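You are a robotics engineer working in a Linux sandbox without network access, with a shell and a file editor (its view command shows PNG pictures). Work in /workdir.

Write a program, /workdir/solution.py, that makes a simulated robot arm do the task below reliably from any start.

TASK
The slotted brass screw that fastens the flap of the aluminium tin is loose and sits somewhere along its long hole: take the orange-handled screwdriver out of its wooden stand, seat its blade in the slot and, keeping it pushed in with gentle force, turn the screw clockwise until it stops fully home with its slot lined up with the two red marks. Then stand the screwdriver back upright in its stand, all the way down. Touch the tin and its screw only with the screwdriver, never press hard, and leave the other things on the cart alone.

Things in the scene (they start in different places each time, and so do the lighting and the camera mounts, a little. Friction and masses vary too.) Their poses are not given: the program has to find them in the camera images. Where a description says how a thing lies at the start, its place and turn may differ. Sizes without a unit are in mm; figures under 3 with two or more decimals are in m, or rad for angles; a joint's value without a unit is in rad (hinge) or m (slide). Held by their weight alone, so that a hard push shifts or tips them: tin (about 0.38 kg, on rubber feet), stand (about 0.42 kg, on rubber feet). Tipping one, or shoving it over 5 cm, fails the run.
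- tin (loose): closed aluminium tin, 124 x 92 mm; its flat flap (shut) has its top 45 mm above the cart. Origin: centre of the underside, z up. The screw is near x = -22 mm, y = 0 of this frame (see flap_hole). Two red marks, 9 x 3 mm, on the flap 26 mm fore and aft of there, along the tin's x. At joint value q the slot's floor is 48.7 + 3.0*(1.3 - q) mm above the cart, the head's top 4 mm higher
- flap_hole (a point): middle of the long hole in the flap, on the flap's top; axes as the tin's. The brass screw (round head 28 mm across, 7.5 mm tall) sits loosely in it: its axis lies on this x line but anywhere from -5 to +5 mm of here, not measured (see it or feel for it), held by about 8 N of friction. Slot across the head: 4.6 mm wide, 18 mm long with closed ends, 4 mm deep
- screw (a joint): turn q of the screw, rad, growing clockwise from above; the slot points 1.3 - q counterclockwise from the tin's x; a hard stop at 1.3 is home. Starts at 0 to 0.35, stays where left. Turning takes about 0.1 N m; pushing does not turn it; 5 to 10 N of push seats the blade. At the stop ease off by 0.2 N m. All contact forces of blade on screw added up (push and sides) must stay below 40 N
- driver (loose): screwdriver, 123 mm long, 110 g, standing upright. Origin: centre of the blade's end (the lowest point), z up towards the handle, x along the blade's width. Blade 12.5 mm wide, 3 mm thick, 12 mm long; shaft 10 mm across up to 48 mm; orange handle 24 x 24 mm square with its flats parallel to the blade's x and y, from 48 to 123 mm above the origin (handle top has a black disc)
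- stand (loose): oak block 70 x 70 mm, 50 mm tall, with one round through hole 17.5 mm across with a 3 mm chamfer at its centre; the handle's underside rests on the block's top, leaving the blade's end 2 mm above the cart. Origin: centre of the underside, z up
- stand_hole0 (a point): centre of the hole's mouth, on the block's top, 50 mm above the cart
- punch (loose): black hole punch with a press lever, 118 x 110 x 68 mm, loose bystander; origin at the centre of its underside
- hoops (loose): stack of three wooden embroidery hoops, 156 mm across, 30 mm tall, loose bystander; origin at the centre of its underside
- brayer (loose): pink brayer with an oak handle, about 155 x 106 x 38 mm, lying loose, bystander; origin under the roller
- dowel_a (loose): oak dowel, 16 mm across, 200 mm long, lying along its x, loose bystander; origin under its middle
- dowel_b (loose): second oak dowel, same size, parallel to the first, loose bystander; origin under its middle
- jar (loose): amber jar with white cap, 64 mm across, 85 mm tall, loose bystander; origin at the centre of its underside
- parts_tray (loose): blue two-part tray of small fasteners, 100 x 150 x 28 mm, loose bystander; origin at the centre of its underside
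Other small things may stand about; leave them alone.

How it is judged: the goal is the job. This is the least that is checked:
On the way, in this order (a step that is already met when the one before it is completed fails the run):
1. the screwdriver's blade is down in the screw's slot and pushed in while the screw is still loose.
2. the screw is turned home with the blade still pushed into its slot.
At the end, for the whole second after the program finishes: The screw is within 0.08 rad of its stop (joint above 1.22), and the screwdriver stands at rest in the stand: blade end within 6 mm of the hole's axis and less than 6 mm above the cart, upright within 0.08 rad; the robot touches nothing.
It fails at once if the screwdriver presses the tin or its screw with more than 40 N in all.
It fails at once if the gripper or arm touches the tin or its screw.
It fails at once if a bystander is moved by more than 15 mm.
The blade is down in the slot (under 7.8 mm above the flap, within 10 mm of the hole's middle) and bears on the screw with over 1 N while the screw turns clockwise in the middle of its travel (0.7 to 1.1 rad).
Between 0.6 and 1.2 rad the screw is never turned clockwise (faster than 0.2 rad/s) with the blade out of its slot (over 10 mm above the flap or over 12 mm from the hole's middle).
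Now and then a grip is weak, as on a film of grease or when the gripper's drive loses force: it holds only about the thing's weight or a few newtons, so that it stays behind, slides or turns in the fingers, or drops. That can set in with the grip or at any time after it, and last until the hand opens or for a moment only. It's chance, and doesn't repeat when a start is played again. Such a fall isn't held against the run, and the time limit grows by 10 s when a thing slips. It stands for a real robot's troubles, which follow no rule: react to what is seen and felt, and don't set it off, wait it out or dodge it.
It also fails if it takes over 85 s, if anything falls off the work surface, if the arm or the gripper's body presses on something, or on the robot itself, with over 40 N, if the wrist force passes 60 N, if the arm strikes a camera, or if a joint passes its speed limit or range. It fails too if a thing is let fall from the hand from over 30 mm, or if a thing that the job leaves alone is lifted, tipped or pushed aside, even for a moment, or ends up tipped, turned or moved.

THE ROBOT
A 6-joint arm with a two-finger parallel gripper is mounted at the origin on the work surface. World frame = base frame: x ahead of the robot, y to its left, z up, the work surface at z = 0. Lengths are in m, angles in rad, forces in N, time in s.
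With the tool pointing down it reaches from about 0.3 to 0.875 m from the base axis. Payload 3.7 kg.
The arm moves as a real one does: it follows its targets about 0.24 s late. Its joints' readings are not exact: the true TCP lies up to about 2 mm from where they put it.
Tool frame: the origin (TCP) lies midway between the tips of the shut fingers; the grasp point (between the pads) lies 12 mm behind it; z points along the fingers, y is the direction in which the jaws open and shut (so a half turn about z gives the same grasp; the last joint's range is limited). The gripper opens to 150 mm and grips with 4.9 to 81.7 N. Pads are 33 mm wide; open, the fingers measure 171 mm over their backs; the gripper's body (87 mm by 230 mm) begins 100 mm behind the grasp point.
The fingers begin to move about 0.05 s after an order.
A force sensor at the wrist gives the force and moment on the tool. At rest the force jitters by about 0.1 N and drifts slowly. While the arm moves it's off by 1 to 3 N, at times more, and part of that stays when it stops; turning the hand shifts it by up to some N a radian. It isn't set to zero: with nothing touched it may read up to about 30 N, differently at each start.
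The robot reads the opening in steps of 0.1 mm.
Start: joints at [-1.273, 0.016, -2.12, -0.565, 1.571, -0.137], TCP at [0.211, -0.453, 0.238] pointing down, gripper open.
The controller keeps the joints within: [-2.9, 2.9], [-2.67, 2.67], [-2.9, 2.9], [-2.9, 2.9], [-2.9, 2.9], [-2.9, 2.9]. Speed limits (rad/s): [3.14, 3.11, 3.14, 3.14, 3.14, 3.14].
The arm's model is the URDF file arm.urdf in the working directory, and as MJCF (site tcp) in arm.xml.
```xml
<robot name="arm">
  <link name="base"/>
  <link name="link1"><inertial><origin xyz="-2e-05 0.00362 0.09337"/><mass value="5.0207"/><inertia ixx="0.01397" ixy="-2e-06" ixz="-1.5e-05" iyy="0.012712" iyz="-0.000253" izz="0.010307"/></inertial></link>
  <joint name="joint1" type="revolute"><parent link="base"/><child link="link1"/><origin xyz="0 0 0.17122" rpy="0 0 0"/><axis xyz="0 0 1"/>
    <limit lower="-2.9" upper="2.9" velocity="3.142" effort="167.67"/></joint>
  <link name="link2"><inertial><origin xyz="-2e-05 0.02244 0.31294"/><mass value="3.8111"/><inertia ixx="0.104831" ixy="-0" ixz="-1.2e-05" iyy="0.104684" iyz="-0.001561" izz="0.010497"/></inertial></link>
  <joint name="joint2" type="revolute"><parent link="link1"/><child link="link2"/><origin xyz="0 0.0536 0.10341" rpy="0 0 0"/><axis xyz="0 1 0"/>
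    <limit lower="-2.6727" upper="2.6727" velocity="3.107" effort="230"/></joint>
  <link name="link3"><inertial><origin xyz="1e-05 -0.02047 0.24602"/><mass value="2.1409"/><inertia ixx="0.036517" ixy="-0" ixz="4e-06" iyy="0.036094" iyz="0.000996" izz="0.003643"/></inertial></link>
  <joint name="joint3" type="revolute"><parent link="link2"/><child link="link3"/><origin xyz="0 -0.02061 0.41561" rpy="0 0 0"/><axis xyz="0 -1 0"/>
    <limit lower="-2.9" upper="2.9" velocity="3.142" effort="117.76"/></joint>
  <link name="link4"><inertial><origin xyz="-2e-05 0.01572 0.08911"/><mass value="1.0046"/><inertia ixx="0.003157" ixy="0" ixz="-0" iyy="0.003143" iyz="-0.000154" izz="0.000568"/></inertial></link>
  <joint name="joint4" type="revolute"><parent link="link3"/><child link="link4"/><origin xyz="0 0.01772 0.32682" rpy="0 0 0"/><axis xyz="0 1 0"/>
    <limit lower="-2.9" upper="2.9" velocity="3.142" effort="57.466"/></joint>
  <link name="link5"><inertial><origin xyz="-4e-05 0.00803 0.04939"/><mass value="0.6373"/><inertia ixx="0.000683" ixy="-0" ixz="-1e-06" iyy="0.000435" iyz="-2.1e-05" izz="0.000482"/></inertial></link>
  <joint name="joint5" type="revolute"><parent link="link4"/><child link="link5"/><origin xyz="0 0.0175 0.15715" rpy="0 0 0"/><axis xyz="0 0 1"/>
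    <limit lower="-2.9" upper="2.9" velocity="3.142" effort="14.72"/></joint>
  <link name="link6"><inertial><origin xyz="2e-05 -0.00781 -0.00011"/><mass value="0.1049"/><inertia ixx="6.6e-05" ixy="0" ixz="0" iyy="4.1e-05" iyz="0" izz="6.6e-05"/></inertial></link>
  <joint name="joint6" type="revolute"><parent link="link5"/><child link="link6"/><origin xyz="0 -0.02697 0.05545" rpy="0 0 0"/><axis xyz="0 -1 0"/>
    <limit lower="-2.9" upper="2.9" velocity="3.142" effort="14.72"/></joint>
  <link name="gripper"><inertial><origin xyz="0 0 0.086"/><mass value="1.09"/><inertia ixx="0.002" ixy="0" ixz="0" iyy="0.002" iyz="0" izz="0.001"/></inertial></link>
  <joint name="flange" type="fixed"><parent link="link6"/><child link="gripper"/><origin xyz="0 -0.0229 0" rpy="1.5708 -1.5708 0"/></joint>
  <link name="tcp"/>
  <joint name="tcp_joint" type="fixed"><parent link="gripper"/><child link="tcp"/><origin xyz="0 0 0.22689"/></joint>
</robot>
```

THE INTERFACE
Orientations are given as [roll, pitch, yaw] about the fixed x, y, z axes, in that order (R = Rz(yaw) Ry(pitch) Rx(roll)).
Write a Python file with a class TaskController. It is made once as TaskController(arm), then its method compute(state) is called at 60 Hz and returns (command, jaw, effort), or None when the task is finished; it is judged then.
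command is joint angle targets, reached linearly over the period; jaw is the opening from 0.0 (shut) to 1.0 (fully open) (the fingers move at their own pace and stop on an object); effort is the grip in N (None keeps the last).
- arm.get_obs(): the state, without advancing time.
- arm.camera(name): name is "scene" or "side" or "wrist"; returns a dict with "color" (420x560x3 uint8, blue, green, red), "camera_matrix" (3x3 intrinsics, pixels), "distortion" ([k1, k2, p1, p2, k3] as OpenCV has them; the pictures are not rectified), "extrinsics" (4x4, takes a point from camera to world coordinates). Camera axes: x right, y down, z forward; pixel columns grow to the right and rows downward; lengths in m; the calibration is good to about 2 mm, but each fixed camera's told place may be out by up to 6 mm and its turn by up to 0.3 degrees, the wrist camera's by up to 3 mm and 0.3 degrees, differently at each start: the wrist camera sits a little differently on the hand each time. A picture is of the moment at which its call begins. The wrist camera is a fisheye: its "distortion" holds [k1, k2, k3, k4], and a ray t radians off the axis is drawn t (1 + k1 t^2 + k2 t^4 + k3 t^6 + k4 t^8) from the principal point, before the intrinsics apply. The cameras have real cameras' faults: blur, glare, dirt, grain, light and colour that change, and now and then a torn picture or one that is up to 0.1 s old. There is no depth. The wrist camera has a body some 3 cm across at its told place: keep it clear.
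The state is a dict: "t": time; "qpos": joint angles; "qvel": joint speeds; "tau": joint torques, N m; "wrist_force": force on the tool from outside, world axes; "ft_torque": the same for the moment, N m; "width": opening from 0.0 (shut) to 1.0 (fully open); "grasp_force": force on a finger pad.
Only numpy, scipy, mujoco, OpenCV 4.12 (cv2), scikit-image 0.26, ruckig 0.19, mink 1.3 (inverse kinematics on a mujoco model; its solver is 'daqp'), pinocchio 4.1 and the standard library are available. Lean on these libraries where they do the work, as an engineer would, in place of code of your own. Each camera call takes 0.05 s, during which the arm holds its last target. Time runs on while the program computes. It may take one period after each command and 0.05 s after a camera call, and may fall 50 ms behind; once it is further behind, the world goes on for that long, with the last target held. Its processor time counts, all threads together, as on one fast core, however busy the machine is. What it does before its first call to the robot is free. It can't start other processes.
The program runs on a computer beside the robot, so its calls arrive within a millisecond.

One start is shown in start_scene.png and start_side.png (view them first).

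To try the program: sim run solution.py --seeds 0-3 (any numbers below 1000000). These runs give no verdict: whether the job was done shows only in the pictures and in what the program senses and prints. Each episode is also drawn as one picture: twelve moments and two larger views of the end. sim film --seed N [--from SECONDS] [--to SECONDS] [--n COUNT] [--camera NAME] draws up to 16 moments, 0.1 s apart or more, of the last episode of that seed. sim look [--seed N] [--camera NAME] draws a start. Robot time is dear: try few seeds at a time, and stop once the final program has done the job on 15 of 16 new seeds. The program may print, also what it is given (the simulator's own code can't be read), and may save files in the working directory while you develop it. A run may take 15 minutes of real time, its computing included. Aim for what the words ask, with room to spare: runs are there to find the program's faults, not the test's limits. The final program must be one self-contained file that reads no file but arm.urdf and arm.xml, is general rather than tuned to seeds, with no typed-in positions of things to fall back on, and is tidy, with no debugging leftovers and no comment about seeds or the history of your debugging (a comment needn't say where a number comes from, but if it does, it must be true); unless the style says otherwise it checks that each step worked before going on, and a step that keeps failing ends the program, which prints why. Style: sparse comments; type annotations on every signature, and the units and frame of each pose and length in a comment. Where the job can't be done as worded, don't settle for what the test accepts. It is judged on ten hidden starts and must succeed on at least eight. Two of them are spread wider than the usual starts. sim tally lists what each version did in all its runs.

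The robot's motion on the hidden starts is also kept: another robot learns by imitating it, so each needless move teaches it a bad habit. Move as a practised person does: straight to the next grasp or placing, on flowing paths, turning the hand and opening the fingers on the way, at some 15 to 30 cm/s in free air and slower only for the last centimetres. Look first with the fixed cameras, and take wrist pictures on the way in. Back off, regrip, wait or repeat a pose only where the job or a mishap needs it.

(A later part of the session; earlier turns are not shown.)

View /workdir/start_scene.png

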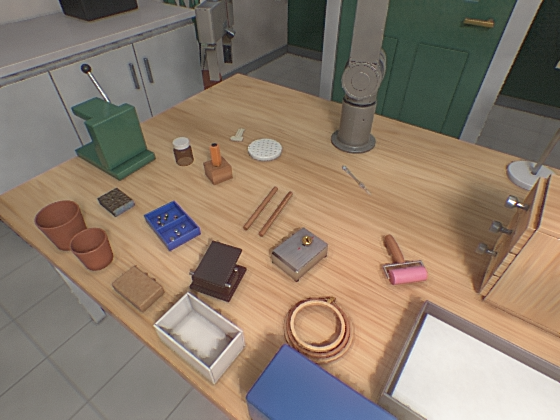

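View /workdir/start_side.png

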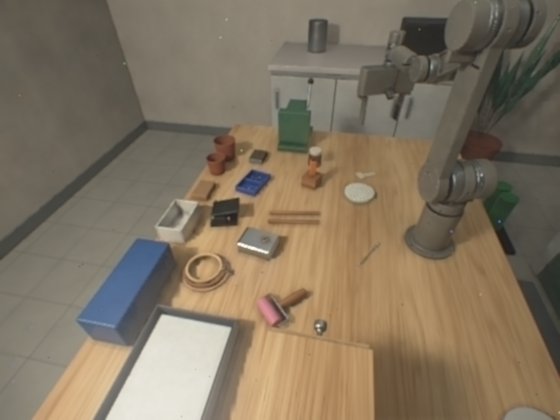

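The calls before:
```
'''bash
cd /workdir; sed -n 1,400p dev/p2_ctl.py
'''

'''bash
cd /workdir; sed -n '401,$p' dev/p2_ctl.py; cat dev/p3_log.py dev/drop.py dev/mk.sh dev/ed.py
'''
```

```text


def hand_matrix(pose: Array) -> Array:
    """4x4 (m) of the hand frame: origin at the TCP, x towards the wrist camera, z up the fingers."""
    matrix = np.eye(4)
    matrix[:3, :3] = Rotation.from_euler("yz", [pose[4], pose[3]]).as_matrix()
    matrix[:3, 3] = pose[:3]
    return matrix


class Kinematics:
    TOOL_IN_HAND = np.diag([1.0, -1, -1, 1])
    SERVO_STIFFNESS = np.array([2400, 4500, 1700, 800, 250, 250])  # N m per rad, roughly
    GRIP_COMPLIANCE = 3e-5  # m per N
    MAX_RATE = 2.4  # rad/s

    def __init__(self) -> None:
        model = mujoco.MjModel.from_xml_path("arm.xml")
        self.target, self.measured = mink.Configuration(model), mink.Configuration(model)
        self.task = mink.FrameTask("tcp", "site", position_cost=1.0, orientation_cost=1.0)

    def pose(self, joints: Array) -> Array:
        self.measured.update(joints)
        tool = self.measured.get_transform_frame_to_world("tcp", "site").as_matrix()
        _, pitch, yaw = Rotation.from_matrix((tool @ self.TOOL_IN_HAND)[:3, :3]).as_euler("xyz")
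        return np.array([*tool[:3, 3], yaw, pitch])

    def compliance(self, point: Array) -> Array:
        """3x3, m per N: how `point` (m) on the hand yields to a force, at the last measured joints."""
        model, jacobian = self.measured.model, np.zeros((3, 6))
        mujoco.mj_jac(model, self.measured.data, jacobian, None, point, model.body("gripper").id)
        return (jacobian / self.SERVO_STIFFNESS) @ jacobian.T + self.GRIP_COMPLIANCE * np.eye(3)

    def joints(self, pose: Array, dt: float) -> Array:
        """Joint targets for the hand pose, no further from the last ones than `dt` s allows."""
        last = self.target.q
        self.task.set_target(mink.SE3.from_matrix(hand_matrix(pose) @ self.TOOL_IN_HAND))
        for _ in range(2):
            velocity = mink.solve_ik(self.target, [self.task], 1.0, "daqp", 1e-6)
            self.target.integrate_inplace(velocity, 1.0)
        step = self.target.q - last
        self.target.update(last + step / max(1.0, abs(step).max() / (self.MAX_RATE * dt)))
        return self.target.q


class Path:
    """The commanded hand pose: a sum of straight, jerk-limited strokes that blend where they overlap."""

    def __init__(self, pose: Array) -> None:
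        self.goal = pose.copy()
        self.strokes: list[tuple[float, ruckig.Trajectory, Array]] = []

    def add(self, change: Array, start: float, speed: float) -> float:
        """Add a stroke of at most `speed` m/s that begins at time `start`; returns its end time."""
        length = max(np.linalg.norm(change[:3]), 1e-5)
        angle = max(np.linalg.norm(change[3:]), 1e-4)
        request = ruckig.InputParameter(1)
        request.current_position, request.target_position = [0.0], [1.0]
        request.max_velocity = [min(speed / length, 1.5 / angle)]
        request.max_acceleration = [min(0.7 / length, 3.5 / angle)]
        request.max_jerk = [min(3.0 / length, 15.0 / angle)]
        profile = ruckig.Trajectory(1)
        ruckig.Ruckig(1).calculate(request, profile)
        self.strokes.append((start, profile, change))
        self.goal = self.goal + change
        return start + profile.duration

    def at(self, t: float) -> Array:
        self.strokes = [stroke for stroke in self.strokes if t < stroke[0] + stroke[1].duration]
        return self.goal - sum((1 - profile.at_time(max(t - start, 0))[0][0]) * change
                               for start, profile, change in self.strokes)

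    def hold(self, pose: Array) -> None:
        self.goal, self.strokes = pose.copy(), []


class WristSensor:
    """Wrist force and moment, less an offset that is learnt in free air as a function of hand yaw."""

    HEIGHT = 0.227  # m, above the TCP in the hand frame

    def __init__(self) -> None:
        self.recent: deque[tuple[Array, Array]] = deque(maxlen=30)
        self.normal, self.moments = np.diag([1e-3, 0.3, 0.3, 1e-3]), np.zeros((4, 6))
        self.offset, self.zero = np.zeros((4, 6)), np.zeros(6)
        self.hand = np.eye(3)

    def update(self, state: dict[str, Any], pose: Array, holding: bool, free: bool) -> None:
        self.hand = hand_matrix(pose)[:3, :3]
        wrench = np.r_[state["wrist_force"] @ self.hand, state["ft_torque"] @ self.hand]
        basis = np.array([1, *heading(pose[3]), holding])
        self.recent.append((basis, wrench))
        if free and abs(pose[4]) < 0.05:
            self.normal += np.outer(basis, basis)
            self.moments += np.outer(basis, wrench)

    def mean(self, samples: int) -> Array:
        return np.mean([wrench - basis @ self.offset for basis, wrench in list(self.recent)[-samples:]], 0)

    def tare(self) -> None:
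        self.offset = np.linalg.solve(self.normal, self.moments)
        self.zero = self.mean(15)

    def force(self, point: Array) -> Array:
        """World force on `point` (m, hand frame); its level part is taken from the steadier moments."""
        force, moment = (self.mean(2) - self.zero).reshape(2, 3) @ self.hand.T
        lever = self.hand @ (point - [0, 0, self.HEIGHT])
        level = (lever[:2] * force[2] + [moment[1], -moment[0]]) / lever[2]
        return np.array([*level, force[2]])

    def twist(self, samples: int) -> float:
        return float(self.mean(samples)[5] - self.zero[5])

    def jolt(self) -> float:
        """How far the force has just moved from its level over the last half second."""
        return float(np.linalg.norm((self.mean(2) - self.mean(30))[:3]))


class Failure(Exception):
    """The job cannot go on."""


class Slipped(Exception):
    """The screwdriver has moved in the fingers, or has struck something."""


class Dropped(Exception):
    """The fingers are empty."""


PERIOD = 1 / 60  # s
JAW_SPAN = 0.150  # m
GRIP_FORCE = 80.0  # N
PUSH = 6.5  # N, blade on screw
TOUCH = 2.2  # N, counts as contact
FREE_SPEED = 0.28  # m/s
GRASP_Z = 0.070  # m, TCP height on the standing handle
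HOVER_Z = 0.160  # m, TCP height that clears the standing handle
CARRY_Z = 0.105  # m, height of the blade's end in transit
SIGHT_GAP = 0.035  # m, of the blade's end above its target at the last look
TWIST = 0.26  # rad, by which the blade leads the slot while it turns the screw
TIP_BIAS = np.array([0.0006, -0.0005])  # m, hand frame: true blade's end less the one sighted
WRIST_RANGE = 2.6  # rad of hand yaw either side of the arm's heading
SLOT_SEARCH = [0, 0.0011, -0.0011, 0.0022, -0.0022]  # m, offsets tried in turn across the slot
# Offsets (m, hand frame) tried in turn at the hole's mouth; the hand's x is the less certain.
HOLE_SEARCH = [(0, 0), (-0.004, 0), (0.004, 0), (0, 0.004), (0, -0.004), (-0.008, 0), (0.008, 0)]
MAX_TILT = 1.17  # rad, between fingers and shaft when picking up a fallen screwdriver
MAX_TRIES = 8


class TaskController:
    """Runs the job as a chain of steps; each is a routine that returns the next step."""

    def __init__(self, arm: Any) -> None:
        self.kinematics = Kinematics()
        self.cameras = Cameras(arm)
        self.sensor = WristSensor()
        self.arm = arm
        self.state = arm.get_obs()
        self.history: deque[dict[str, Any]] = deque(maxlen=7)
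        self.kinematics.target.update(self.state["qpos"])
        self.pose = self.kinematics.pose(self.state["qpos"])  # hand pose, measured
        self.path = Path(self.pose)
        self.opening = JAW_SPAN  # m
        self.grip: Grip | None = None
        self.grip_marks: list[Array] = []  # m, hand frame: the disc's x and y, the handle foot's x
        self.pad_middle = 0.0  # m, hand frame: the y at which the wrist camera sees a held handle
        self.nubs: list[Array] = []
        self.blade_yaw = 0.0  # rad, the blade's width in the hand frame
        self.blade_known = False
        self.missed_slots = 0
        self.screw_home = False
        self.fallen = np.zeros(5)  # as spot_fallen returns it

        self.first_views = [self.cameras.take(name) for name in ("scene", "side")]
        self.mount = np.linalg.inv(hand_matrix(self.pose)) @ self.cameras.take("wrist").pose
        self.hole, self.handle_scores = self.spot_stand(*self.first_views)  # xy in m; fit per yaw
        self.handle_yaw = self.fitted_yaw(0.0)
        self.likely_screws = deque(Screw(xy, yaw + START_TO_GO, yaw) for xy, yaw in spot_tin(*self.first_views))
        self.screw = self.likely_screws[0]
        self.screw_seen = False
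        self.routine = self.job()

    def compute(self, state: dict[str, Any]) -> tuple[Array, float, float] | None:
        self.state = state
        self.history.append(state)
        self.pose = self.kinematics.pose(state["qpos"])
        self.sensor.update(state, self.pose, self.grip is not None, self.tip()[2] > 0.075)
        try:
            next(self.routine)
        except StopIteration:
            return None
        except Failure as failure:
            print(f"Stopped: {failure}.")
            return None
        elapsed = min(self.now() - state["t"] + PERIOD, 0.1)
        return self.kinematics.joints(self.path.at(self.now()), elapsed), self.opening / JAW_SPAN, GRIP_FORCE

    def job(self) -> Steps:
        tries: Counter[str] = Counter()
        step: Callable[[], Steps] | None = self.reach
        while step is not None:
            tries[step.__name__] += 1
            if tries[step.__name__] > MAX_TRIES:
                raise Failure(f"the step '{step.__name__}' keeps failing")
            try:
                step = yield from step()
            except (Slipped, Dropped) as mishap:
                print(f"{self.now():.1f} s, {step.__name__}: {mishap}")
                self.path.hold(self.path.at(self.now()))
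                step = self.recover if isinstance(mishap, Slipped) and self.grip else self.search
        print(f"{self.now():.1f} s: the screw is home and the screwdriver is back in its stand.")

    # Sensing

    def now(self) -> float:
        return self.state["t"]

    def width(self) -> float:
        """Jaw opening, m."""
        return self.state["width"] * JAW_SPAN

    def weak(self) -> bool:
        return self.state["grasp_force"] < 0.8 * GRIP_FORCE

    def tip(self, pose: Array | None = None) -> Array:
        """The blade's end (m), or the TCP of an empty hand, at the given or the measured hand pose."""
        hand = hand_matrix(self.pose if pose is None else pose)
        return hand[:3, 3] + (hand[:3, :3] @ self.grip.tip if self.grip else 0)

    def load(self) -> Array:
        return self.sensor.force(self.grip.tip if self.grip else np.zeros(3))

    def screw_torque(self) -> float:
        """Resistance to a clockwise turn: the mean of the wrist sensor and the last joint's motor."""
        first, *rest = self.history
        motor, rate = np.mean([[state["tau"][5], state["qvel"][5]] for state in rest], 0)
        acceleration = (rest[-1]["qvel"][5] - first["qvel"][5]) / (rest[-1]["t"] - first["t"])
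        inertia, dry_friction, viscous_friction = 0.133, 0.17, 0.1
        motor -= inertia * acceleration + dry_friction + viscous_friction * rate
        return (motor + self.sensor.twist(len(rest))) / 2

    def look(self, name: str) -> View:
        view = self.cameras.take(name)
        self.state = self.arm.get_obs()
        return view

    def in_hand(self, view: View) -> View:
        return View(view.image, view.intrinsics, self.mount)

    def spot_stand(self, scene: View, side: View) -> tuple[Array, Array]:
        xy, _ = find_disc(scene, spot_driver(scene, side), STOWED_TIP_Z + HANDLE_TOP, 0.008)
        return xy, handle_turn_scores(scene, xy)

    def fitted_yaw(self, near: float) -> float:
        """The hand yaw closest to `near` that meets the standing handle's flats."""
        return near + wrap(HANDLE_YAWS[self.handle_scores.argmax()] - near, np.pi / 2)

    def unhidden(self, view: View, points: list[Array], z: float, radius: float) -> bool:
        """Whether the hand and screwdriver leave discs of `radius` round `points` (xy at z, m) in sight."""
        if abs(self.grip.tilt) > 0.5:
            return True
        rim = [[*(xy + radius * heading(yaw)), z, 1] for xy in points for yaw in np.arange(8) * np.pi / 4]
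        camera = self.mount[:3, 3]
        rays = (rim @ (self.mount @ np.linalg.inv(view.pose)).T)[:, :3] - camera
        foot = self.grip.along(HANDLE_BOTTOM)
        fingers, handle = (camera + rays * (level - camera[2]) / rays[:, 2:] for level in (0, foot[2]))
        return not np.any((fingers[:, 0] < -0.045)
                          | (fingers[:, 0] < 0.018) & (abs(fingers[:, 1]) < 0.028)
                          | (handle[:, 0] < foot[0] + 0.016) & (abs(handle[:, 1]) < 0.014))

    def sight_screw(self, view: View) -> Screw | None:
        """Measure the screw if head and marks are in sight; the head alone corrects a first guess."""
        if not self.unhidden(view, [self.screw.xy], self.screw.top_z(), 0.012):
            return None
        if (head := find_head(view, self.screw)) is None:
            return None
        if not self.screw_seen:
            self.screw.xy = head
        marks = [head + sign * 0.026 * heading(self.screw.tin_yaw) for sign in (1, -1)]
        if self.unhidden(view, marks, FLAP_Z, 0.008) and self.unhidden(view, [head], self.screw.top_z(), 0.012):
            return find_screw(view, head, self.screw)
        return None

    def grip_unchanged(self, view: View) -> bool:
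        """Check the handle's place in the fingers, and refine the grip while it stays put."""
        if abs(self.grip.tilt) > 0.5:
            return True
        view, top, foot = self.in_hand(view), self.grip.along(HANDLE_TOP), self.grip.along(HANDLE_BOTTOM)
        disc, contrast = find_disc(view, top[:2], top[2], 0.006)
        moved = np.linalg.norm(disc - self.grip_marks[0][:2]) if self.grip_marks else 0.0
        if contrast < 0.25 or moved > 0.001:
            return False
        self.grip_marks.append(np.array([*disc, find_handle_foot(view, foot[:2], foot[2], 0.006)]))
        if self.grip.tilt == 0:
            disc_x, disc_y, foot_x = np.median(self.grip_marks, 0)
            self.grip.tip[:2] = TIP_BIAS + [(disc_x + foot_x) / 2, disc_y]
            self.pad_middle = disc_y
        return True

    def regauge(self) -> Steps:
        for _ in range(8):
            grip = gauge_grip(self.in_hand(self.look("wrist")), self.pad_middle)
            yield from self.tick()
            if grip:
                self.grip, self.grip_marks = grip, []
                return
            yield from self.wait(0.05)
        raise Failure("the fingers hold something, but the handle is not to be seen in them")

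    def watch(self) -> Steps:
        """Fly on briefly, then return a wrist picture that shows the grip unchanged."""
        yield from self.wait(0.08)
        for _ in range(2):
            view = self.look("wrist")
            if self.grip_unchanged(view):
                return view
            yield from self.tick()
        raise Slipped("the screwdriver has shifted in the fingers")

    # Moving

    def tick(self, knock: float = 15) -> Steps:
        """Let one period pass, alert to a lost screwdriver and to a knock of over `knock` N."""
        yield
        if self.grip and self.width() < 0.015:
            raise Dropped("the screwdriver has left the fingers")
        if self.sensor.jolt() > knock:
            self.path.hold(self.pose + [0, 0, 0.002, 0, 0])
            for _ in range(30):
                yield
            raise Slipped("an unexpected knock")

    def until(self, t: float) -> Steps:
        while self.now() < t:
            yield from self.tick()

    def wait(self, duration: float) -> Steps:
        yield from self.until(self.now() + duration)

    def move_hand(self, pose: Array, speed: float = FREE_SPEED, start: float = 0.0) -> float:
        return self.path.add(pose - self.path.goal, max(start, self.now()), speed)

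    def move_over(self, xy: Array, yaw: float) -> float:
        """Bring the upright screwdriver (or the empty hand) over xy (m) at the same height."""
        pose = np.array([0, 0, 0, yaw, -self.grip.tilt if self.grip else 0])
        pose[:3] = [*xy, self.tip(self.path.goal)[2]] - self.tip(pose)
        return self.move_hand(pose)

    def move_to_height(self, z: float, speed: float, start: float = 0.0) -> float:
        """Raise or lower the blade's end (or the empty hand) to z (m) at `speed` m/s."""
        return self.move_hand(self.path.goal + [0, 0, z - self.tip(self.path.goal)[2], 0, 0], speed, start)

    def choose_yaw(self, yaw: float, period: float, xy: Array, sweep: float = 0.0) -> float:
        """The nearest equivalent hand yaw over xy (m) that leaves room for a clockwise `sweep`."""
        options = yaw + period * np.arange(-4, 5)
        strain = abs(options - sweep / 2 - np.arctan2(xy[1], xy[0])) + sweep / 2
        cost = 100 * np.clip(strain - WRIST_RANGE, 0, None) + abs(options - self.pose[3])
        return float(options[cost.argmin()])

    def give_way(self) -> None:
        side = self.load()[:2]
        self.path.goal[:2] += np.clip(0.0003 * (side - np.clip(side, -0.5, 0.5)), -0.004, 0.004) * PERIOD

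    def comply(self, push: float) -> None:
        """Keep pushing straight down with `push` N or a little more, giving way to side forces."""
        force = self.load()
        wanted = [0, 0, np.clip(force[2], push, push + 1.5)]
        velocity = 3.0 * self.kinematics.compliance(self.tip()) @ (force - wanted)
        velocity[2] += 0.00015 * min(force[2] - 0.75 * push, 0)
        self.path.goal[:3] += velocity / max(1.0, np.linalg.norm(velocity) / 0.006) * PERIOD

    def press(self, lowest: float, speed: float, push: float) -> Steps:
        """Lower the tip at `speed` m/s until it bears about `push` N, but not below `lowest` (m).

        Returns whether it bears, and the tip's height (m) when contact was felt, if it was."""
        line, contact, touching, bearing = self.path.goal.copy(), None, 0.0, 0.0
        while bearing < 0.1:
            if self.tip()[2] < lowest or touching > (0.15 if self.weak() else 2.0):
                return False, contact
            force = self.load()[2]
            if force < (TOUCH if contact is None else TOUCH / 2):
                contact, bearing = None, 0.0
                self.path.goal[:3] = *line[:2], min(self.path.goal[2], self.pose[2]) - speed * PERIOD
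            else:
                if contact is None:
                    contact = self.tip()[2]
                    sag = 0.2 * push * self.kinematics.compliance(self.tip())[:, 2]
                    self.path.hold(np.r_[[*line[:2], self.pose[2]] - sag, self.path.goal[3:]])
                self.comply(push)
                touching += PERIOD
                bearing += PERIOD * (force > 0.65 * push)
            yield from self.tick(knock=35)
        return True, contact

    def hop(self, xy: Array, z: float) -> Steps:
        """Lift the blade's end clear of a surface at height z and shift it over xy; in m."""
        yaw = self.path.goal[3]
        self.path.hold(self.pose)
        yield from self.until(self.move_to_height(max(self.tip()[2], z) + 0.0015, 0.05))
```

```text
        yield from self.until(self.move_over(xy, yaw) + 0.1)

    def open_jaws(self, opening: float) -> Steps:
        """Open to `opening` (m)."""
        self.opening, deadline = opening, self.now() + 1.0
        while self.width() < opening - 0.0045 and self.now() < deadline:
            yield

    def close_jaws(self) -> Steps:
        self.opening, deadline = 0.0, self.now() + 0.7
        while self.weak() and self.now() < deadline:
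            yield
        for _ in range(6):
            yield

    def regrip_on_screw(self, tip_z: float) -> Steps:
        """Renew a weak grip while the screw bears the blade's end at height `tip_z` (m)."""
        print(f"{self.now():.1f} s: the grip is weak, taking hold afresh")
        self.path.hold(self.pose)
        for gap in (0.006, 0.014):
            yield from self.open_jaws(self.width() + gap)
            yield from self.close_jaws()
            if not self.weak():
                break
        self.grip.tip[2] += tip_z - self.tip()[2]
        self.grip_marks = []

    def lift(self, z: float) -> Steps:
        """Rise to carrying height, going on once the blade's end is seen to have passed z (m)."""
        self.grip_marks = []
        self.move_to_height(CARRY_Z, 0.15)
        while self.tip()[2] < z:
            yield from self.watch()
            if self.weak():
                raise Slipped("the grip has lost its force")

    # The job

    def reach(self) -> Steps:
        """Bring the open fingers round the handle, refining its place and turn on the way in."""
        self.grip, self.opening = None, 0.06
        top_z, yaw = STOWED_TIP_Z + HANDLE_TOP, self.handle_yaw
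        if np.linalg.norm(self.pose[:2] - self.hole) > 0.012:
            arrival = self.move_hand(np.array([*self.hole, HOVER_Z, yaw, 0]))
            yield from self.until(arrival - 0.4)
        else:
            yield from self.open_jaws(self.opening)
        landing = self.move_to_height(GRASP_Z, 0.1)
        sightings, misses = [], 0
        while self.pose[2] > 0.11 or len(sightings) < 2:
            if np.linalg.norm(self.pose[:2] - self.hole) < 0.05:
                view = self.look("wrist")
                xy, contrast = find_disc(view, self.hole, top_z, 0.018)
                if contrast > 0.4:
                    sightings.append(xy)
                    self.hole = np.median(sightings[-3:], 0)
                    self.handle_scores += 0.5 * handle_turn_scores(view, xy)
                    yaw = self.fitted_yaw(yaw)
                    landing = max(landing, self.move_over(self.hole, yaw))
                elif (misses := misses + 1) > 2 and not sightings or misses > 8:
                    raise Dropped("the screwdriver is not where it was expected")
            yield from self.wait(0.08)
        yield from self.until(landing + 0.2)
        return self.grasp

    def grasp(self) -> Steps:
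        yield from self.close_jaws()
        self.handle_yaw = self.pose[3]
        self.handle_scores = 0.1 * np.cos(4 * (HANDLE_YAWS - self.handle_yaw))
        self.grip, self.grip_marks = Grip(np.array([0, 0, STOWED_TIP_Z - self.pose[2]])), []
        if abs(self.width() - 2 * HANDLE_HALF) > 0.001:
            print(f"{self.now():.1f} s: the fingers have not closed on the handle's flats")
            self.handle_scores[:] = 0
            return self.reach
        if self.weak() or not self.grip_unchanged(self.look("wrist")):
            print(f"{self.now():.1f} s: the grip is not sound")
            return self.reach
        self.move_over(self.hole, self.path.goal[3])
        yield from self.lift(0.018)
        return self.carry

    def aim(self, standoff: float, afresh: bool = False) -> float:
        """Steer the blade in line with the slot, `standoff` m short of it as the camera sees it.

        Only when aiming `afresh` may the hand change to the equivalent yaw half a turn away."""
        if standoff and self.blade_yaw:
            standoff += 0.014  # the near mark would lie behind the handle
        yaw = self.path.goal[3] + wrap(self.screw.slot_yaw - self.blade_yaw - self.path.goal[3], np.pi)
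        if afresh:
            yaw = self.choose_yaw(yaw, np.pi, self.screw.xy, self.screw.to_go() + TWIST)
        return self.move_over(self.screw.xy - standoff * heading(yaw), yaw)

    def judge_blade(self, view: View) -> None:
        """The square handle hides which way the blade lies; its edge shows only if it faces the camera."""
        if self.blade_known or np.linalg.norm(self.tip()[:2] - self.hole) < 0.02:
            return
        self.nubs.append(blade_nub(self.in_hand(view), self.grip.tip))
        evidence = np.median(self.nubs, 0).max() - 0.11
        if len(self.nubs) >= (3 if abs(evidence) > 0.065 else 6):
            self.blade_yaw, self.blade_known = (0.0 if evidence > 0 else np.pi / 2), True

    def carry(self) -> Steps:
        """Fly to just above the slot, measuring it on the way in."""
        standoff = 0.026
        arrival = self.aim(standoff, afresh=True)
        self.move_to_height(self.screw.top_z() + SIGHT_GAP, 0.05, arrival - 0.6)
        sightings, landing = [], np.inf
        while self.now() < landing - 0.1:
            view = yield from self.watch()
            assumed = self.blade_yaw
            self.judge_blade(view)
            off = abs(self.pose - self.path.goal)
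            if self.blade_yaw != assumed:
                arrival, sightings = max(arrival, self.aim(standoff, afresh=True)), []
            elif off[:2].max() < 0.04 and off[3] < 0.25:
                if seen := self.sight_screw(view):
                    sightings.append([*seen.xy, seen.slot_yaw, seen.tin_yaw])
                    x, y, slot_yaw, tin_yaw = np.median(sightings[-5:], 0)
                    self.screw, self.screw_seen = Screw(np.array([x, y]), slot_yaw, tin_yaw), True
                self.aim(standoff)
            agreed = len(sightings) > 1 and np.all(np.ptp(sightings[-2:], axis=0) < [0.0012, 0.0012, 0.1, 0.05])
            if standoff and agreed and self.blade_known:
                if self.screw.to_go() < 0.04:
                    self.screw_home = True
                    return self.stow
                standoff = 0.0
                self.aim(standoff)
                landing = self.move_to_height(self.screw.top_z() + 0.003, 0.06)
            elif 0 < standoff < 0.04 and self.now() > arrival + 0.9:
                standoff = 0.045
                arrival = self.aim(standoff)
            elif standoff and self.now() > arrival + 1.2:
                print(f"{self.now():.1f} s: the screw is not where it was expected")
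                if not self.screw_seen:
                    self.likely_screws.rotate(-1)
                    self.screw = self.likely_screws[0]
                yield from self.until(self.move_to_height(CARRY_Z, 0.15))
                return self.carry
        yield from self.until(landing + 0.1)
        return self.seat

    def seat(self) -> Steps:
        """Press the blade into the slot; if it lands on the head, try a little to either side."""
        top = self.screw.top_z()
        floor = top - SLOT_DEPTH
        across = heading(self.screw.slot_yaw + np.pi / 2)
        self.sensor.tare()
        for offset in SLOT_SEARCH[:5 if self.missed_slots > 1 else 3]:
            if offset:
                print(f"{self.now():.1f} s: the blade is on the head, feeling for the slot")
                yield from self.hop(self.screw.xy + offset * across, top)
            bearing, contact = yield from self.press(floor + 0.0025, 0.007, PUSH)
            if not bearing:
                bearing, contact = yield from self.press(floor - 0.003, 0.004, PUSH)
            if not bearing or self.weak():
                yield from self.regrip_on_screw(floor if contact is None else contact)
                bearing, _ = yield from self.press(floor - 0.003, 0.004, PUSH)
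            if not bearing:
                break
            if self.tip()[2] < top - SLOT_DEPTH / 2:
                return self.turn
        return self.back_off

    def back_off(self) -> Steps:
        """The blade did not engage: try it a quarter turn round, or else with a fresh grip."""
        print(f"{self.now():.1f} s: the blade has not engaged the slot")
        self.missed_slots += 1
        self.blade_yaw = np.pi / 2 - self.blade_yaw
        self.path.hold(self.pose)
        yield from self.lift(self.screw.top_z() + 0.008)
        return self.carry if self.missed_slots % 2 else self.stow

    def turn(self) -> Steps:
        """Turn with a steady push, slow down where the marks put the stop, and feel for it."""
        travel, floor = self.screw.to_go(), self.tip()[2]
        bite = self.pose[3] + wrap(self.screw.slot_yaw - self.blade_yaw - TWIST - self.pose[3], np.pi)
        stop = bite - travel  # hand yaws: the screw starts to move at `bite` and is home at `stop`
        running = deque([0.1] * 5, maxlen=40)
        rate, sliding, done = 0.0, False, False
        while not (done or sliding):
            ahead = self.path.goal[3] - stop
            rate = min(rate + 2.0 * PERIOD, np.clip(3.0 * (ahead + 0.03), 0.16, 0.65))
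            self.path.goal[3] -= rate * PERIOD
            if 0 < ahead < travel + 0.05:
                self.path.goal[2] -= SCREW_LEAD * rate * PERIOD
            self.comply(PUSH if ahead > 0.2 else PUSH - 1.5)
            yield from self.tick()
            left, torque = self.pose[3] - stop, self.screw_torque()
            if 0.05 < left < travel - 0.08:
                running.append(torque)
            if np.median(running) < 0.035:
                return self.back_off
            turned = np.clip(travel - left, 0, travel)
            self.screw_home = left < 0.015 and torque > np.median(running) + 0.032
            done = self.screw_home or left < -0.15 or torque > 0.175
            sliding = self.weak() or self.tip()[2] < floor - SCREW_LEAD * turned - 0.002
        self.screw.slot_yaw -= turned
        self.path.goal[3] = self.pose[3]
        relaxed = min(self.pose[3] + 0.17, max(self.pose[3], bite + 0.17))
        yield from self.until(self.move_hand(np.r_[self.pose[:3], relaxed, 0]) - 0.05)
        if sliding or self.weak():
            yield from self.wait(0.3)
            yield from self.regrip_on_screw(floor - SCREW_LEAD * turned)
        if done:
            return self.withdraw
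        yield from self.press(self.tip()[2] - 0.003, 0.004, PUSH)
        return self.turn

    def withdraw(self) -> Steps:
        yield from self.lift(self.screw.top_z() + 0.002)
        return self.stow if self.screw_home else self.carry

    def stow(self) -> Steps:
        """Fly to just above the stand's hole, checking the screw as it leaves and sighting the hole."""
        tilted = abs(self.grip.tilt) > 0.5
        yaw = self.path.goal[3] if tilted else self.choose_yaw(self.path.goal[3], 2 * np.pi, self.hole)
        standoff = 0.0 if tilted else 0.012
        arrival = self.move_over(self.hole - standoff * heading(yaw), yaw)
        self.move_to_height(STAND_TOP_Z + SIGHT_GAP, 0.06, arrival - 0.55)
        sightings, turns_left, landing = [], [], np.inf
        while self.now() < landing - 0.15:
            try:
                view = yield from self.watch()
            except Slipped:
                if self.now() > arrival - 0.55:
                    raise
                height = self.tip(self.path.goal)[2]
                yield from self.regauge()
                self.move_to_height(height, 0.2)
                self.move_over(self.hole - standoff * heading(yaw), yaw)
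                continue
            if self.screw_home and np.linalg.norm(self.tip()[:2] - self.screw.xy) < 0.09:
                if seen := self.sight_screw(view):
                    turns_left.append(seen.to_go())
                    self.screw_home = len(turns_left) < 2 or min(turns_left) < 0.08
            if (np.linalg.norm(self.tip()[:2] - self.hole) < 0.04
                    and self.unhidden(view, [self.hole], STAND_TOP_Z, 0.009)):
                xy, contrast = find_hole(view, self.hole, 0.014)
                if contrast > 0.15:
                    sightings.append(xy)
                    self.hole = np.median(sightings[-3:], 0)
                    self.move_over(self.hole - standoff * heading(yaw), yaw)
            if landing == np.inf and self.now() > arrival + (-0.15 if len(sightings) >= 2 else 0.8):
                standoff = 0.0
                self.move_over(self.hole, yaw)
                landing = self.move_to_height(STAND_TOP_Z + 0.001 + self.height_doubt(), 0.07)
        yield from self.until(landing + 0.05)
        return self.insert

    def height_doubt(self) -> float:
        """Margin (m) for the blade end's height, which is less sure once the screwdriver has shifted."""
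        return 0.002 if self.grip.tilt == 0 else 0.007

    def insert(self) -> Steps:
        """Feel the blade into the hole, lower the handle on to the stand and let go."""
        doubt = self.height_doubt()
        if self.tip()[2] > STAND_TOP_Z - doubt:
            self.sensor.tare()
            for offset in HOLE_SEARCH:
                if any(offset):
                    print(f"{self.now():.1f} s: the blade is on the stand, feeling for the hole")
                    yield from self.hop(self.hole + turn_z(self.pose[3])[:2, :2] @ offset, STAND_TOP_Z)
                blocked, _ = yield from self.press(STAND_TOP_Z - doubt - 0.002, 0.012, 4.0)
                if not blocked:
                    break
            else:
                yield from self.until(self.move_to_height(STAND_TOP_Z + SIGHT_GAP, 0.1))
                return self.recover
        if self.tip(self.path.goal)[2] > STOWED_TIP_Z + doubt:
            landing = self.move_to_height(STOWED_TIP_Z + doubt, 0.08)
            yield from self.wait(0.25)
            yield from self.watch()
            while self.now() < landing + 0.1:
                self.give_way()
                yield from self.tick()
        yield from self.press(STOWED_TIP_Z - doubt, 0.005, 3.0)
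        return self.let_go

    def let_go(self) -> Steps:
        self.path.hold(self.pose)
        tilted, self.grip = abs(self.grip.tilt) > 0.1, None
        self.handle_yaw = self.choose_yaw(self.pose[3], np.pi / 2 if tilted else 2 * np.pi, self.hole)
        self.handle_scores = 0.1 * np.cos(4 * (HANDLE_YAWS - self.handle_yaw))
        self.opening = 0.06
        yield from self.wait(0.2)
        return self.leave if self.screw_home or tilted else self.reach

    def leave(self) -> Steps:
        """Draw the fingers off the handle and see that it stands in the hole."""
        end = self.move_hand(self.path.goal + [*hand_matrix(self.pose)[:3, 2] * 0.08, 0, 0], 0.2)
        if abs(self.pose[4]) > 0.1:
            self.move_to_height(HOVER_Z + 0.01, 0.2, end - 0.3)
            yield from self.until(end)
            end = self.move_over(self.hole, self.handle_yaw)
        yield from self.until(end + 0.05)
        for _ in range(3):
            xy, contrast = find_disc(self.look("wrist"), self.hole, STOWED_TIP_Z + HANDLE_TOP, 0.012)
            if contrast > 0.4 and np.linalg.norm(xy - self.hole) < 0.009:
                return None if self.screw_home else self.reach
            yield from self.wait(0.15)
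        raise Dropped("the screwdriver is not standing in the hole")

    # Mishaps

    def recover(self) -> Steps:
        """Find how the screwdriver now sits, then set it down to take hold of it afresh."""
        if self.tip(self.path.goal)[2] < STOWED_TIP_Z + 0.008 and np.linalg.norm(self.tip()[:2] - self.hole) < 0.008:
            return self.let_go
        yield from self.wait(0.25)
        if abs(self.grip.tilt) < 0.5:
            yield from self.regauge()
        tip, top = self.tip(), self.screw.top_z()
        if np.linalg.norm(tip[:2] - self.hole) < 0.008 and tip[2] < STAND_TOP_Z - 0.008:
            self.sensor.tare()
            return self.insert
        if np.linalg.norm(tip[:2] - self.screw.xy) < 0.012 and (self.weak() or tip[2] < top + 0.003):
            yield from self.set_down(top)
            yield from self.regrip_on_screw(self.tip()[2])
            yield from self.regauge()
            yield from self.lift(top + 0.008)
        elif np.linalg.norm(tip[:2] - self.hole) < 0.008 and tip[2] > STAND_TOP_Z + 0.008:
            self.move_to_height(STAND_TOP_Z + SIGHT_GAP, 0.1)
        else:
            end = self.move_to_height(CARRY_Z, 0.2)
            while self.tip(self.path.at(self.now()))[2] < CARRY_Z - 0.02 and self.now() < end:
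                yield from self.tick()
        return self.stow

    def set_down(self, z: float) -> Steps:
        """Rest the blade's end on the screw, whose top is at height z (m)."""
        if self.tip()[2] > z + 0.007:
            yield from self.until(self.move_to_height(z + 0.005, 0.06))
        if self.tip()[2] > z - 0.002:
            yield from self.press(z - 0.006, 0.008, 3.0)

    def search(self) -> Steps:
        """The hand is empty: see whether the screwdriver is standing or has fallen."""
        self.grip, self.opening = None, 0.06
        yield from self.until(self.move_to_height(max(self.pose[2], HOVER_Z), 0.2) + 0.3)
        if np.linalg.norm(self.pose[:2] - self.hole) < 0.05:
            if find_disc(self.look("wrist"), self.hole, STOWED_TIP_Z + HANDLE_TOP, 0.012)[1] > 0.5:
                return self.leave if self.screw_home else self.reach
        yield from self.until(self.move_to_height(0.22, 0.2) + 0.3)
        views = [self.look("scene"), self.look("side")]
        xy, scores = self.spot_stand(*views)
        if np.linalg.norm(xy - self.hole) < 0.02 and not self.screw_home:
            self.hole, self.handle_scores = xy, scores
            return self.reach
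        self.fallen = spot_fallen(self.first_views, views)
        return self.retrieve

    def retrieve(self) -> Steps:
        """Pick the fallen screwdriver up with a leaning hand, and swing it upright."""
        middle = self.fallen[:3]
        yaw = self.choose_yaw(self.fallen[3], np.pi, middle)
        views = []
        sides = np.array([-1, 1]) * np.sign((middle[:2] - self.pose[:2]) @ heading(yaw + np.pi / 2) or 1)
        for side in sides:
            xy = middle[:2] - 0.06 * heading(yaw) + side * 0.05 * heading(yaw + np.pi / 2)
            self.opening = JAW_SPAN
            yield from self.until(self.move_hand(np.array([*xy, middle[2] + 0.14, yaw, 0])) + 0.45)
            views.append(self.look("wrist"))
        if not (found := fit_fallen(views, self.fallen)):
            return self.search
        tip, axis = found
        yaw = self.choose_yaw(np.arctan2(axis[1], axis[0]), np.pi, middle)
        slant = np.arctan2(axis[:2] @ heading(yaw), axis[2])  # the shaft's pitch
        tilt = float(np.clip(slant, -MAX_TILT, MAX_TILT))
        pose = np.array([*(tip + 0.09 * axis), yaw, slant - tilt])
        pose[:2] -= self.pad_middle * heading(yaw + np.pi / 2)
        if self.near_tin(pose):
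            raise Failure("the screwdriver has fallen too near the tin to be picked up without touching it")
        above = np.r_[hand_matrix(pose)[:3, 2] * 0.07, 0, 0]
        self.opening = 0.033
        end = self.move_hand(pose + above, 0.1)
        end = self.move_hand(pose + above / 5, 0.08, end - 0.15)
        yield from self.until(end + 0.1)
        self.sensor.tare()
        end = self.move_hand(pose, 0.02)
        while self.now() < end + 0.2 and self.load()[2] < 4:
            yield from self.tick()
        self.path.hold(self.pose + [0, 0, 0.0005, 0, 0])
        yield from self.close_jaws()
        if self.weak() or not 0.022 < self.width() < 0.035:
            yield from self.open_jaws(0.042)
            return self.search
        held = np.linalg.inv(hand_matrix(self.pose)) @ [*tip, 1]
        self.grip = Grip(np.array([held[0], self.pad_middle, held[2]]), tilt)
        self.blade_known, self.nubs = False, []

        # The wrist leans sideways, towards the middle of the cart, where nothing tall stands.
        lean = np.arctan2(self.hole[1], self.hole[0]) - np.copysign(np.pi / 2, self.hole[1])
        yaw = self.choose_yaw(lean + np.pi * (tilt > 0), 2 * np.pi, self.hole)
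        end = self.move_hand(np.r_[self.path.goal[:2], 0.2, self.path.goal[3:]], 0.15)
        end = self.move_hand(np.array([*self.hole, 0.2, yaw, 0]), FREE_SPEED, end - 0.5)
        end = self.move_hand(self.path.goal - [0, 0, 0, 0, tilt], FREE_SPEED, end - 0.4)
        yield from self.until(end - 0.3)
        return self.stow

    def near_tin(self, pose: Array) -> bool:
        """Whether slightly open fingers at this hand pose would touch the tin or its screw."""
        corners = np.array([[x, y, 0, 1] for x in (-0.017, 0, 0.017) for y in (-0.028, -0.016, 0.016, 0.028)])
        points = (corners @ hand_matrix(pose).T)[:, :3]
        local = (points - [*self.screw.xy, 0]) @ turn_z(self.screw.tin_yaw)
        on_tin = (abs(local[:, 0] - 0.022) < 0.067) & (abs(local[:, 1]) < 0.048) & (local[:, 2] < FLAP_Z + 0.002)
        on_screw = (np.hypot(local[:, 0], local[:, 1]) < 0.02) & (local[:, 2] < self.screw.top_z() + 0.002)
        return bool(np.any(on_tin | on_screw))

import pickle,time,traceback,sys
np.set_printoptions(precision=2,suppress=True,linewidth=150,legacy='1.25')
class _Arm:
    def __init__(s,a): s.a=a;s.pics=[];s.tag='start'
    def get_obs(s): return s.a.get_obs()
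    def camera(s,n):
        o=s.a.get_obs();c=s.a.camera(n);s.pics.append(dict(c,color=c['color'] if n!='wrist' else c['color'][90:290,160:400].copy(),name=n,t=o['t'],q=o['qpos'],tag=s.tag));return c
_Base=TaskController
class TaskController(_Base):
    def __init__(s,arm):
        s._a=_Arm(arm);s._log=[];s._d=0;s._step='';s._seq=[];super().__init__(s._a);s._id='%d'%(time.time_ns()//1000%10**10);s._f0=np.linalg.norm(s.state['wrist_force'])
    def _tag(s):
        g=s.routine;n=[]
        while g is not None and hasattr(g,'gi_code'): n.append(g.gi_code.co_name);g=g.gi_yieldfrom
        return '/'.join(n[1:])
    def sight_screw(s,v):
        r=super().sight_screw(v)
        if r: s._seen=getattr(s,'_seen',[])+[[s.now(),*r.xy*1e3,r.to_go()*100]]
        return r
    def _dump(s):
        S=np.array(getattr(s,'_seen',[[0]*4]));S[:,1:3]-=S[min(2,len(S)-1),1:3].copy();print(' seen',' '.join('%.1f:(%.1f %.1f %.0f)'%tuple(r) for r in S))
        keep={k:v for k,v in vars(s).items() if isinstance(v,(np.ndarray,float,bool))}
        pickle.dump((s._log,s._a.pics,keep),open('/workdir/data/s_%s.pkl'%s._id,'wb'));print('LOG',s._id,' '.join(s._seq))
    def compute(s,st):
        try: r=super().compute(st)
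        except Exception: traceback.print_exc(file=sys.stdout);r=None
        s._a.tag=s._tag();step=s._a.tag.split('/')[0]
        if step!=s._step:
            s._seq.append('%s@%.1f'%(step,st['t']))
            if step=='turn': print(' seated: depth %.1f togo %.2f graspyaw %.2f blade %.1f glint %.2f n%d tip'%((s.screw.top_z()-s.tip()[2])*1e3,s.screw.to_go(),s.handle_yaw,s.blade_yaw,np.median(s.nubs,0).max(),len(s.nubs)),s.grip.tip*1e3,s.screw.xy)
            if s._step=='turn':
                L=[l for l in s._log if l['tag'].startswith('turn') and 'until' not in l['tag']][-400:];F=np.array([l['F'] for l in L]);T=np.array([l['T'] for l in L])
                print(' turned: home',s.screw_home,'left %.3f'%s.screw.to_go(),'past %.3f'%wrap(s.screw.tin_yaw-s.blade_yaw-L[-1]['pose'][3],np.pi),'push',np.percentile(F[:,2],[0,10,50,100]),'side %.1f'%np.linalg.norm(F[:,:2],axis=1).max(),'T med %.3f max %.3f'%(np.median(T),max(l['T'] for l in s._log[-60:] if 'turn' in l['tag'])))
            s._step=step
        s._log.append(dict(st,pose=s.pose.copy(),x=s.path.at(s.now()).copy(),F=s.load(),T=s.screw_torque() if len(s.history)>3 else 0,tag=s._a.tag,tip=s.tip()))
        if r is None or (not s._d and (st['t']>84 or abs(s._log[-1]['F'][2])>35 or abs(st['qvel']).max()>2.8)):
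            s._d=1;s._dump()
        return r
_L=TaskController
class TaskController(_L):
    def compute(s,st):
        r=super().compute(st)
        if r is None: return r
        if s._step=='carry' and not hasattr(s,'_t0') and np.linalg.norm(s.tip()[:2]-s.hole)>.05+(int(s.hole[0]*1e5)%5)*.02: s._t0=st['t'];print('INJECT drop',st['t'])
        if hasattr(s,'_t0') and st['t']<s._t0+.3: return r[0],.2,r[2]
        return r
cd /workdir; cat dev/p1_vision.py dev/p2_ctl.py > solution.py; cat solution.py dev/p3_log.py $1 > dev/run.py
class Ed:
    def __init__(s,f): s.f=f;s.s=open(f).read()
    def rep(s,a,b,n=1):
        assert s.s.count(a)==n,(s.s.count(a),a);s.s=s.s.replace(a,b)
    def cut(s,a,b,new):
        i=s.s.index(a);j=s.s.index(b,i);s.s=s.s[:i]+new+s.s[j:]
    def save(s): open(s.f,'w').write(s.s)
```

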